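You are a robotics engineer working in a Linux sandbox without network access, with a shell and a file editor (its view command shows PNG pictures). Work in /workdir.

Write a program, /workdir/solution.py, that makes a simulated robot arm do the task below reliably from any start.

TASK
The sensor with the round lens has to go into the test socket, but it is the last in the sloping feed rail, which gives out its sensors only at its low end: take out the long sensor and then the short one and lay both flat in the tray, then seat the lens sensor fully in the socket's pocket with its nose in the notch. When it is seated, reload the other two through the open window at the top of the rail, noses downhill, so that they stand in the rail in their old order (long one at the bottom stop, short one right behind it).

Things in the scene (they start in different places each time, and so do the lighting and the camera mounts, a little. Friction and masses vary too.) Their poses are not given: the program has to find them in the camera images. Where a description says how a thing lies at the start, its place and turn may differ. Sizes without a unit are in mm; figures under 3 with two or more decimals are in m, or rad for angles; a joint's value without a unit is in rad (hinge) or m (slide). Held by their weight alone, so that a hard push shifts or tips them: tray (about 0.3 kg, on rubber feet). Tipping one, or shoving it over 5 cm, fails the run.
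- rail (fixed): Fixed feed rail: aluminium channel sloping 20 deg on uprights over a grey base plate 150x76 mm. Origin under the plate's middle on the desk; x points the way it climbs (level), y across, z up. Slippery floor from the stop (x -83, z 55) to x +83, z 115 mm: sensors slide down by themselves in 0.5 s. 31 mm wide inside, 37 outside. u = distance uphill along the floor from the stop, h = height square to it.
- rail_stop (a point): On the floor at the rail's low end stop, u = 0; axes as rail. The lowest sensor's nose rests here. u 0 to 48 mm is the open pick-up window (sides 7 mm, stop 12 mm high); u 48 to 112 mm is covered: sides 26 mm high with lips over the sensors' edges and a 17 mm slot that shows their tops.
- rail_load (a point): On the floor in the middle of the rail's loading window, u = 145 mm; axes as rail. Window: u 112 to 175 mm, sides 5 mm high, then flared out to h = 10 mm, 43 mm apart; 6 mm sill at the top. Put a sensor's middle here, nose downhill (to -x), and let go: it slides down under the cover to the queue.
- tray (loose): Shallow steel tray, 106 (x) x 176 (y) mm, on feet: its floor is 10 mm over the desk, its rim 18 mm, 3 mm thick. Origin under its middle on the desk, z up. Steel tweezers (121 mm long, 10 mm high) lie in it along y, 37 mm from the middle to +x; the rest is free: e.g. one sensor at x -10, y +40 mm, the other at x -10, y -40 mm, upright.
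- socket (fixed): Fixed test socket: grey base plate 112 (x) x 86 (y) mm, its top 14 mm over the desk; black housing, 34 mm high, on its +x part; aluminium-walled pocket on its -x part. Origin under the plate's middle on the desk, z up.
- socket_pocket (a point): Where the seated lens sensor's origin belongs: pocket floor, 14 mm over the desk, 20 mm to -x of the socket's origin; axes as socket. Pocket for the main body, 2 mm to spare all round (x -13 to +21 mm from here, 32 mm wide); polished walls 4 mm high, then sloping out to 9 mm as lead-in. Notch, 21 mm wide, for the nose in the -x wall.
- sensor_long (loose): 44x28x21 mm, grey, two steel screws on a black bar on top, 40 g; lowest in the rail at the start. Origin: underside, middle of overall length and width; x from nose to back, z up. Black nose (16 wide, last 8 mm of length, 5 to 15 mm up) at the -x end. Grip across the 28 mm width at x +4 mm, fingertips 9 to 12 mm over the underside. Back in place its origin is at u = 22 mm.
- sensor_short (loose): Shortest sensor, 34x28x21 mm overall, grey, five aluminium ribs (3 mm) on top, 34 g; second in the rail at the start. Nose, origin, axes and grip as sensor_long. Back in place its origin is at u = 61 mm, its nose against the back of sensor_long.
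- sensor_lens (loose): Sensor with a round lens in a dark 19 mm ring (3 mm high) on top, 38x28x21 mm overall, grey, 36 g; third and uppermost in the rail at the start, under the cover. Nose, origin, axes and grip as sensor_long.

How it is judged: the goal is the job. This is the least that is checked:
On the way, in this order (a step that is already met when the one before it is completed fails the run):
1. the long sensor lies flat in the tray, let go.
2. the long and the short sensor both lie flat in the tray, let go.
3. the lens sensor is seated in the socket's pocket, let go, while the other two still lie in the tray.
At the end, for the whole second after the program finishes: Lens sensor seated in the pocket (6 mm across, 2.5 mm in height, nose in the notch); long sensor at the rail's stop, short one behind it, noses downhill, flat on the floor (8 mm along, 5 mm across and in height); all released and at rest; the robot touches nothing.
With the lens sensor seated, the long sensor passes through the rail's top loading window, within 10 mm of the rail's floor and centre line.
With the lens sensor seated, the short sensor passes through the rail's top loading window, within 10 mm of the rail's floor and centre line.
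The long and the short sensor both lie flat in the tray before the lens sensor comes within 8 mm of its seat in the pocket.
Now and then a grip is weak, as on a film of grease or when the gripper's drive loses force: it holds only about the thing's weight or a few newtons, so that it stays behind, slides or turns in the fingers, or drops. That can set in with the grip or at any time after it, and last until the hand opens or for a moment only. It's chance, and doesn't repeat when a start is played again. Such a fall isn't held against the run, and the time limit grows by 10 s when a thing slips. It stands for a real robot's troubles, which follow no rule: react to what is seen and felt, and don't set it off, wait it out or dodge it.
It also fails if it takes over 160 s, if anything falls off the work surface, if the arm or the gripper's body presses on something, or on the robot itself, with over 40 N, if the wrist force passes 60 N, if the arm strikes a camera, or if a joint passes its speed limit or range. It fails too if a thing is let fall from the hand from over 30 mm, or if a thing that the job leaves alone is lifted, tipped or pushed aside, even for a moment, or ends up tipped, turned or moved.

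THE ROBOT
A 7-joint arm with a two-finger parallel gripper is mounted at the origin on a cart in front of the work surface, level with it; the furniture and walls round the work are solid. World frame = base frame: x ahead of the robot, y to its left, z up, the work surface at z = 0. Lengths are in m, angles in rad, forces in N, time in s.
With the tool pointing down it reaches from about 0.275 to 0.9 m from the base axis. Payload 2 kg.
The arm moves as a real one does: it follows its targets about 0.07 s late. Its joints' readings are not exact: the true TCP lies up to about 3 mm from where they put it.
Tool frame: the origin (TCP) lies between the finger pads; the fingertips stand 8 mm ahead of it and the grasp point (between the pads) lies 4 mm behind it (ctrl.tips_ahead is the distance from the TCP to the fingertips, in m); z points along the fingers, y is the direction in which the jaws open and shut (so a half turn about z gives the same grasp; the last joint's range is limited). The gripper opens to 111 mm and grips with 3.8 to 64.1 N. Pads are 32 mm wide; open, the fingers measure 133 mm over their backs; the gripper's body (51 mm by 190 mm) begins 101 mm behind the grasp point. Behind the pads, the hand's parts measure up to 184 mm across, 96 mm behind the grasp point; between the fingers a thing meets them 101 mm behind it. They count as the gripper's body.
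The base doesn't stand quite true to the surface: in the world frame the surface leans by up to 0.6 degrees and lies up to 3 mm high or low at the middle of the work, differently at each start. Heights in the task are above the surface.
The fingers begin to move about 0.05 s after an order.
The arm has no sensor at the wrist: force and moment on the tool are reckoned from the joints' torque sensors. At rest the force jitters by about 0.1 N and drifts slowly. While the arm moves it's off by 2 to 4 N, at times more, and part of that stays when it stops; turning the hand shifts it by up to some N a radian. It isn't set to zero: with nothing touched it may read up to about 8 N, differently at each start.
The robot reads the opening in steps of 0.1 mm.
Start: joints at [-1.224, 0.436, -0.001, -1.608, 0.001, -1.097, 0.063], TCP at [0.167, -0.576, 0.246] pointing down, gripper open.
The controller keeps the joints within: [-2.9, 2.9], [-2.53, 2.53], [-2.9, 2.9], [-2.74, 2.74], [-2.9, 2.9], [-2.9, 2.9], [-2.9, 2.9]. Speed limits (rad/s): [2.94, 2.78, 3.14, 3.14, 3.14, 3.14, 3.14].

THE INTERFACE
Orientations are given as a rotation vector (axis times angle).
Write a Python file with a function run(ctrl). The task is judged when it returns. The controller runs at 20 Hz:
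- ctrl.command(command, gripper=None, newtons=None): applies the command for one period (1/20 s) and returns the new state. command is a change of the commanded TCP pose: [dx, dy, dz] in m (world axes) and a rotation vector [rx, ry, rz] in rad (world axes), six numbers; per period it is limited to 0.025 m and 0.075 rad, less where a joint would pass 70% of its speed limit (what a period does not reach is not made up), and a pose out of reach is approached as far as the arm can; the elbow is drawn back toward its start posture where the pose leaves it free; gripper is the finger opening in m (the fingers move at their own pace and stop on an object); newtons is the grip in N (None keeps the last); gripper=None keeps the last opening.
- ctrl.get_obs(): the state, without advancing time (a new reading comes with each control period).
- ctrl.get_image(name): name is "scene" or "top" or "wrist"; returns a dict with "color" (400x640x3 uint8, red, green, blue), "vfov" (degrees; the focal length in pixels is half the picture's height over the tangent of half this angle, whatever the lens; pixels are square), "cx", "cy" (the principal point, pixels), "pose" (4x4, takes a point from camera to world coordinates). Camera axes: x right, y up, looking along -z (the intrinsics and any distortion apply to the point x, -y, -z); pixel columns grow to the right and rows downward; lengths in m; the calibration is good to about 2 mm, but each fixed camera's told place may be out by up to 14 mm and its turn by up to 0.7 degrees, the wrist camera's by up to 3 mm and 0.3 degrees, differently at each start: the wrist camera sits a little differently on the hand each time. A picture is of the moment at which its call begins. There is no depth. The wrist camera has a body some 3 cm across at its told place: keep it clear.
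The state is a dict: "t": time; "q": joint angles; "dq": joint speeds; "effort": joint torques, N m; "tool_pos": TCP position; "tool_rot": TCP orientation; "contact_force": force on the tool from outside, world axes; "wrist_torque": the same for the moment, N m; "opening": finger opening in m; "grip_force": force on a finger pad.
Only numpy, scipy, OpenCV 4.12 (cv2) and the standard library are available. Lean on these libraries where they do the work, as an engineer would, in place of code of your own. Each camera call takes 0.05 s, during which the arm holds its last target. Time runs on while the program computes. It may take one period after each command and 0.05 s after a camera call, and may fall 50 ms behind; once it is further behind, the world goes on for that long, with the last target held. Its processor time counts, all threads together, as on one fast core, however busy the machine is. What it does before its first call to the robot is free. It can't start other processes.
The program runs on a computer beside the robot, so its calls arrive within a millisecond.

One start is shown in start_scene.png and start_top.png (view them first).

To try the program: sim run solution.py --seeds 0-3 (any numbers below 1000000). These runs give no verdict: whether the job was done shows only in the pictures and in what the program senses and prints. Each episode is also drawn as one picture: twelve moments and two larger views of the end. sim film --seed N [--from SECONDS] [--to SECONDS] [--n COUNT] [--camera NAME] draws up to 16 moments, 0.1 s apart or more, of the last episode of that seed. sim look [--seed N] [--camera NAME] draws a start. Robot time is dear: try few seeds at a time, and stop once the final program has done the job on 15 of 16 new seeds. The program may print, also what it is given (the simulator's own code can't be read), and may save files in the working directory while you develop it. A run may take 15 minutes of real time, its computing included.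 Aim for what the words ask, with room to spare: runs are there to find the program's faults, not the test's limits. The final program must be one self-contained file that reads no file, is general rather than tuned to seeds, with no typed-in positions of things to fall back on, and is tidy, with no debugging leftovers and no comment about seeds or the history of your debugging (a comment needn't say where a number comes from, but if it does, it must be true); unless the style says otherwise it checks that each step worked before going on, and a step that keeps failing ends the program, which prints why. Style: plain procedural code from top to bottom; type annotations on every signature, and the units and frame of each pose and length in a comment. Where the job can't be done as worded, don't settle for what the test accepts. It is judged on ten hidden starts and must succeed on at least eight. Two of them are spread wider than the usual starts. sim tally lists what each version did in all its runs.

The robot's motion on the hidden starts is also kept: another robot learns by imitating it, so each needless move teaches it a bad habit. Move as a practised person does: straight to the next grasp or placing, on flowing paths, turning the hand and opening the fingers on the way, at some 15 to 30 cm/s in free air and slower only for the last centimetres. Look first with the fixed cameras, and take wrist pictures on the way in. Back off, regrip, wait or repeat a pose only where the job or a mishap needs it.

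View /workdir/start_scene.png

View /workdir/start_top.png

```bash
cd /workdir; ls -la; sim --help; sim run --help; sim look --help; sim film --help; nproc; python3 -V
```

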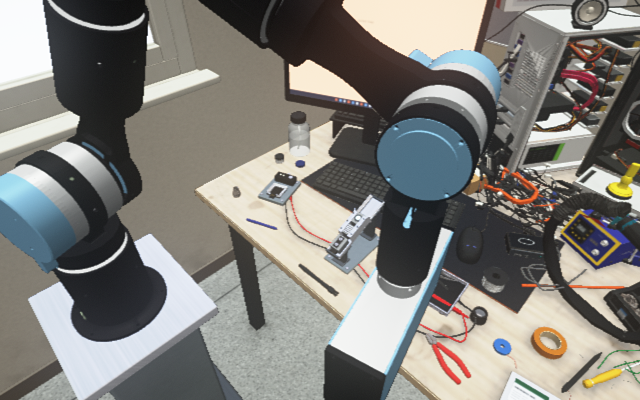

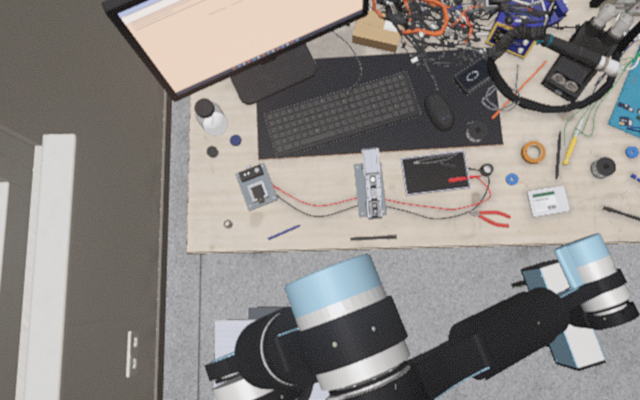

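```text
total 820
drwxr-xr-x  3 agent agent   4096 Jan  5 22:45 .
drwxr-xr-x 23 root  root    4096 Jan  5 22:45 ..
drwxr-xr-x  2 agent agent   4096 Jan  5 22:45 pics
-rw-r--r--  1 agent agent 394437 Jan  1  1970 start_scene.png
-rw-r--r--  1 agent agent 429777 Jan  1  1970 start_top.png
usage: sim [-h] {run,look,film,tally} ...

positional arguments:
  {run,look,film,tally}

options:
  -h, --help            show this help message and exit
usage: sim run [-h] [--seeds SEEDS] [--film] program

positional arguments:
  program

options:
  -h, --help     show this help message and exit
  --seeds SEEDS
  --film
usage: sim look [-h] [--seed SEED] [--camera CAMERA]

options:
  -h, --help       show this help message and exit
  --seed SEED
  --camera CAMERA
usage: sim film [-h] [--seed SEED] [--from START] [--to STOP] [--n N]
                [--camera CAMERA]

options:
  -h, --help       show this help message and exit
  --seed SEED
  --from START
  --to STOP
  --n N
  --camera CAMERA
4
Python 3.13.15
```

```bash
cd /workdir; ls pics; for s in 0 1 2 3 4 5 6 7; do sim look --seed $s --camera top; done; sim look --seed 0 --camera wrist; sim look --seed 0; ls pics; sim tally; python3 -c "import cv2,scipy,numpy;print(cv2.__version__,scipy.__version__,numpy.__version__)"; pip list 2>/dev/null
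```

```text
picture: /workdir/pics/look_1.png
picture: /workdir/pics/look_2.png
picture: /workdir/pics/look_3.png
picture: /workdir/pics/look_4.png
picture: /workdir/pics/look_5.png
picture: /workdir/pics/look_6.png
picture: /workdir/pics/look_7.png
picture: /workdir/pics/look_8.png
picture: /workdir/pics/look_9.png
picture: /workdir/pics/look_10.png
look_1.png
look_10.png
look_2.png
look_3.png
look_4.png
look_5.png
look_6.png
look_7.png
look_8.png
look_9.png
no runs yet
4.12.0 1.16.1 2.3.5
```

```bash
cd /workdir; python3 -c "
import cv2,numpy as np
ims=[cv2.imread(f'pics/look_{i}.png') for i in range(1,11)]
print([i.shape for i in ims])
cv2.imwrite('m.png',np.vstack([np.hstack(ims[i:i+2]) for i in range(0,8,2)]))
"
```

View /workdir/m.png

View /workdir/pics/look_9.png

```text
[(400, 640, 3), (400, 640, 3), (400, 640, 3), (400, 640, 3), (400, 640, 3), (400, 640, 3), (400, 640, 3), (400, 640, 3), (400, 640, 3), (400, 640, 3)]
```

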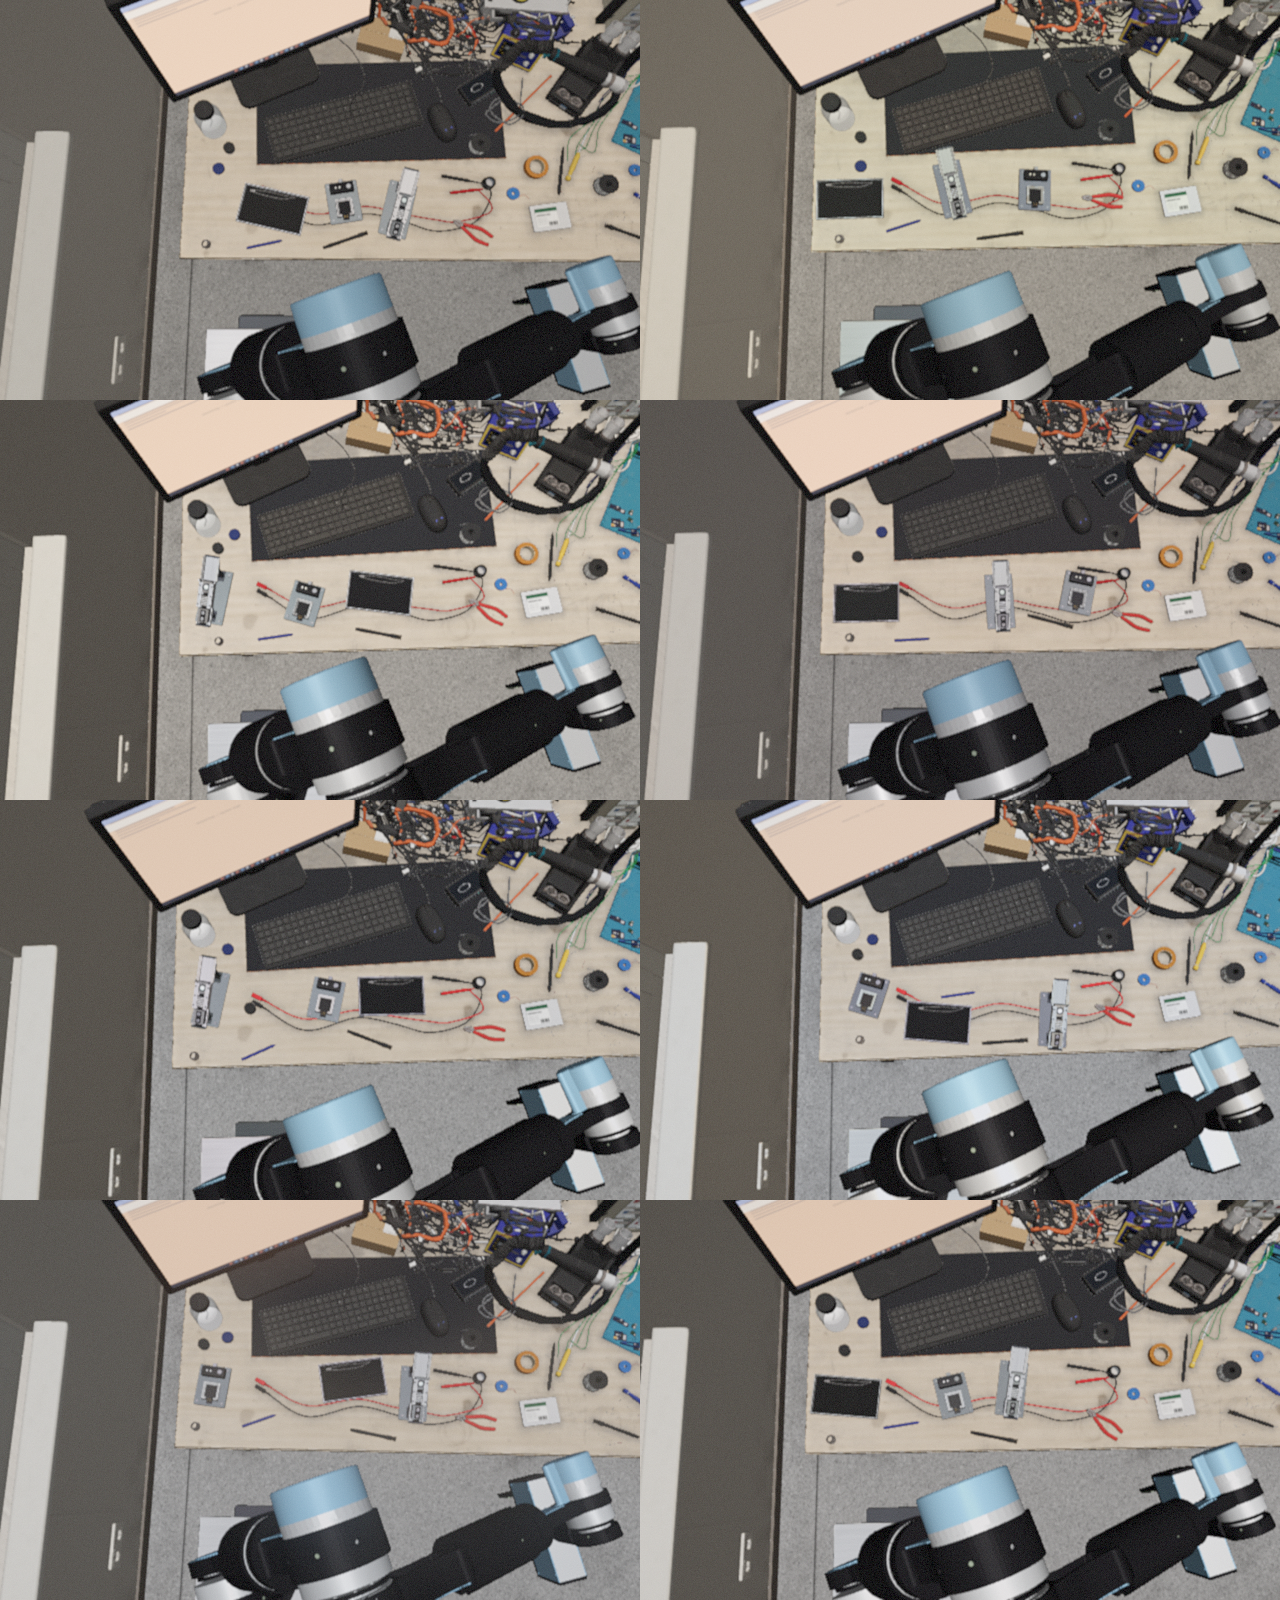

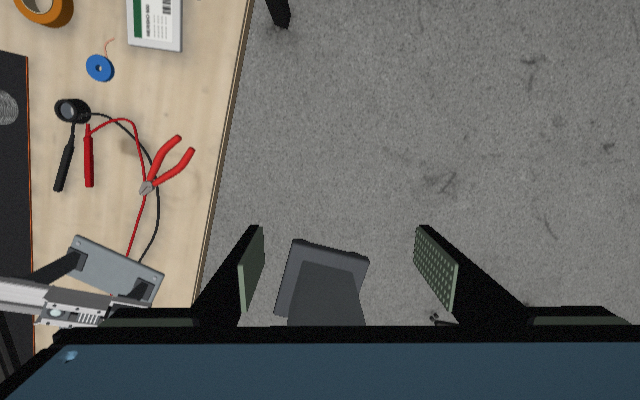

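```bash
cd /workdir; mkdir -p data; cat > probe0.py <<'E'
import numpy as np, pickle, time
from scipy.spatial.transform import Rotation as R
def run(ctrl):
    np.set_printoptions(precision=4,suppress=True)
    o=ctrl.get_obs(); print(o, ctrl.tips_ahead, [a for a in dir(ctrl) if not a.startswith('_')])
    d={'obs':o}
    for n in ['top','scene','wrist']:
        im=ctrl.get_image(n); d[n]=im
        print(n,{k:v for k,v in im.items() if k!='color'})
    T=np.eye(4);T[:3,:3]=R.from_rotvec(o['tool_rot']).as_matrix();T[:3,3]=o['tool_pos']
    print(T);print(np.linalg.inv(T)@d['wrist']['pose'])
    pickle.dump(d,open('data/p0_%d.pkl'%(time.time()*1000),'wb'))
E
time sim run probe0.py --seeds 0-1; ls data pics
```

```text
seed 0: ran (1.45 s)
  peaks (forces smoothed over 0.04 s; joint_speed as a share of its limit): {'wrist_N': 0.02, 'joint_speed': 0.0}
  printed:
    {'t': 0.0, 'q': array([-1.2236,  0.437 , -0.0011, -1.609 ,  0.0007, -1.0971,  0.063 ]), 'dq': array([-0.0009, -0.0004, -0.0006, -0.0004,  0.0004,  0.0022,  0.0005]), 'effort': array([ -2.0135, -41.9141,  -3.8214,  16.878 ,  -1.5694,   0.7303,
             0.1461]), 'tool_pos': array([ 0.1674, -0.5757,  0.2458]), 'tool_rot': array([-2.5116,  1.8856,  0.0018]), 'contact_force': array([ 2.187 ,  2.9639, -4.8855]), 'wrist_torque': array([ 0.5069, -0.1428,  0.1389]), 'grip_force': 0.0, 'opening': 0.11114199999999999} 0.008 ['MotionError', 'command', 'get_image', 'get_obs', 'tips_ahead']
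    top {'vfov': 41.81939811830561, 'cx': 321.6535057579663, 'cy': 199.88313013049532, 'pose': array([[-0.0031,  0.9822, -0.188 ,  0.2295],
           [-1.    , -0.0038, -0.0031, -0.1389],
           [-0.0038,  0.188 ,  0.9822,  1.3851],
           [ 0.    ,  0.    ,  0.    ,  1.    ]])}
    scene {'vfov': 53.5514573490755, 'cx': 317.82641296494614, 'cy': 205.49591736134911, 'pose': array([[ 0.7207,  0.4717, -0.5081, -0.0536],
           [-0.6924,  0.4519, -0.5625, -0.719 ],
           [-0.0357,  0.7572,  0.6523,  0.7355],
           [ 0.    ,  0.    ,  0.    ,  1.    ]])}
    wrist {'vfov': 70.12857793039561, 'cx': 316.4796627520088, 'cy': 202.08097617559426, 'pose': array([[-0.96  ,  0.2695,  0.0756,  0.206 ],
           [-0.2799, -0.9241, -0.26  , -0.6514],
           [-0.0002, -0.2708,  0.9626,  0.4333],
           [ 0.    ,  0.    ,  0.    ,  1.    ]])}
    [[ 0.2791 -0.9603 -0.0004  0.1674]
     [-0.9603 -0.2791  0.0015 -0.5757]
     [-0.0015 -0.0001 -1.      0.2458]
     [ 0.      0.      0.      1.    ]]
    [[ 0.0009  0.9631  0.2693  0.0832]
     [ 1.     -0.0009 -0.0001 -0.016 ]
     [ 0.0001  0.2693 -0.9631 -0.1877]
     [ 0.      0.      0.      1.    ]]
seed 1: ran (1.45 s)
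  peaks (forces smoothed over 0.04 s; joint_speed as a share of its limit): {'wrist_N': 0.03, 'joint_speed': 0.0}
  printed:
    {'t': 0.0, 'q': array([-1.2236,  0.4363, -0.0011, -1.6082,  0.0007, -1.0971,  0.063 ]), 'dq': array([-0.0008, -0.    ,  0.0012,  0.0012,  0.0012,  0.001 ,  0.    ]), 'effort': array([  0.8443, -45.931 ,  -1.8491,  14.5926,  -0.525 ,  -0.4597,
             0.019 ]), 'tool_pos': array([ 0.1675, -0.5761,  0.2465]), 'tool_rot': array([-2.5122,  1.8861, -0.0001]), 'contact_force': array([ 0.099 , -3.7093, -1.2836]), 'wrist_torque': array([ 0.0157, -0.0121,  0.0175]), 'grip_force': 0.0, 'opening': 0.11114199999999999} 0.008 ['MotionError', 'command', 'get_image', 'get_obs', 'tips_ahead']
    top {'vfov': 41.81939811830561, 'cx': 321.6535057579663, 'cy': 199.88313013049532, 'pose': array([[-0.0188,  0.9875, -0.1566,  0.2305],
           [-0.9998, -0.0187,  0.002 , -0.1382],
           [-0.001 ,  0.1566,  0.9877,  1.3733],
           [ 0.    ,  0.    ,  0.    ,  1.    ]])}
    scene {'vfov': 53.5514573490755, 'cx': 317.82641296494614, 'cy': 205.49591736134911, 'pose': array([[ 0.7279,  0.4531, -0.5147, -0.0281],
           [-0.6856,  0.4698, -0.5561, -0.6938],
           [-0.0102,  0.7576,  0.6526,  0.7351],
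           [ 0.    ,  0.    ,  0.    ,  1.    ]])}
    wrist {'vfov': 70.12857793039561, 'cx': 316.4796627520088, 'cy': 202.08097617559426, 'pose': array([[-0.96  ,  0.2696,  0.0751,  0.206 ],
           [-0.2799, -0.9245, -0.2587, -0.6515],
           [-0.0003, -0.2694,  0.963 ,  0.4341],
           [ 0.    ,  0.    ,  0.    ,  1.    ]])}
    [[ 0.2791 -0.9603  0.0001  0.1675]
     [-0.9603 -0.2791  0.0001 -0.5761]
     [-0.0001 -0.0002 -1.      0.2465]
     [ 0.      0.      0.      1.    ]]
    [[ 0.0009  0.9631  0.2693  0.0832]
     [ 1.     -0.0009 -0.0001 -0.016 ]
     [ 0.0001  0.2693 -0.9631 -0.1877]
     [ 0.      0.      0.      1.    ]]
2 run
data:
p0_1799214492379.pkl
p0_1799214492407.pkl

pics:
look_1.png
look_10.png
look_2.png
look_3.png
look_4.png
look_5.png
look_6.png
look_7.png
look_8.png
look_9.png

real	0m5.306s
user	0m0.030s
sys	0m0.008s
```

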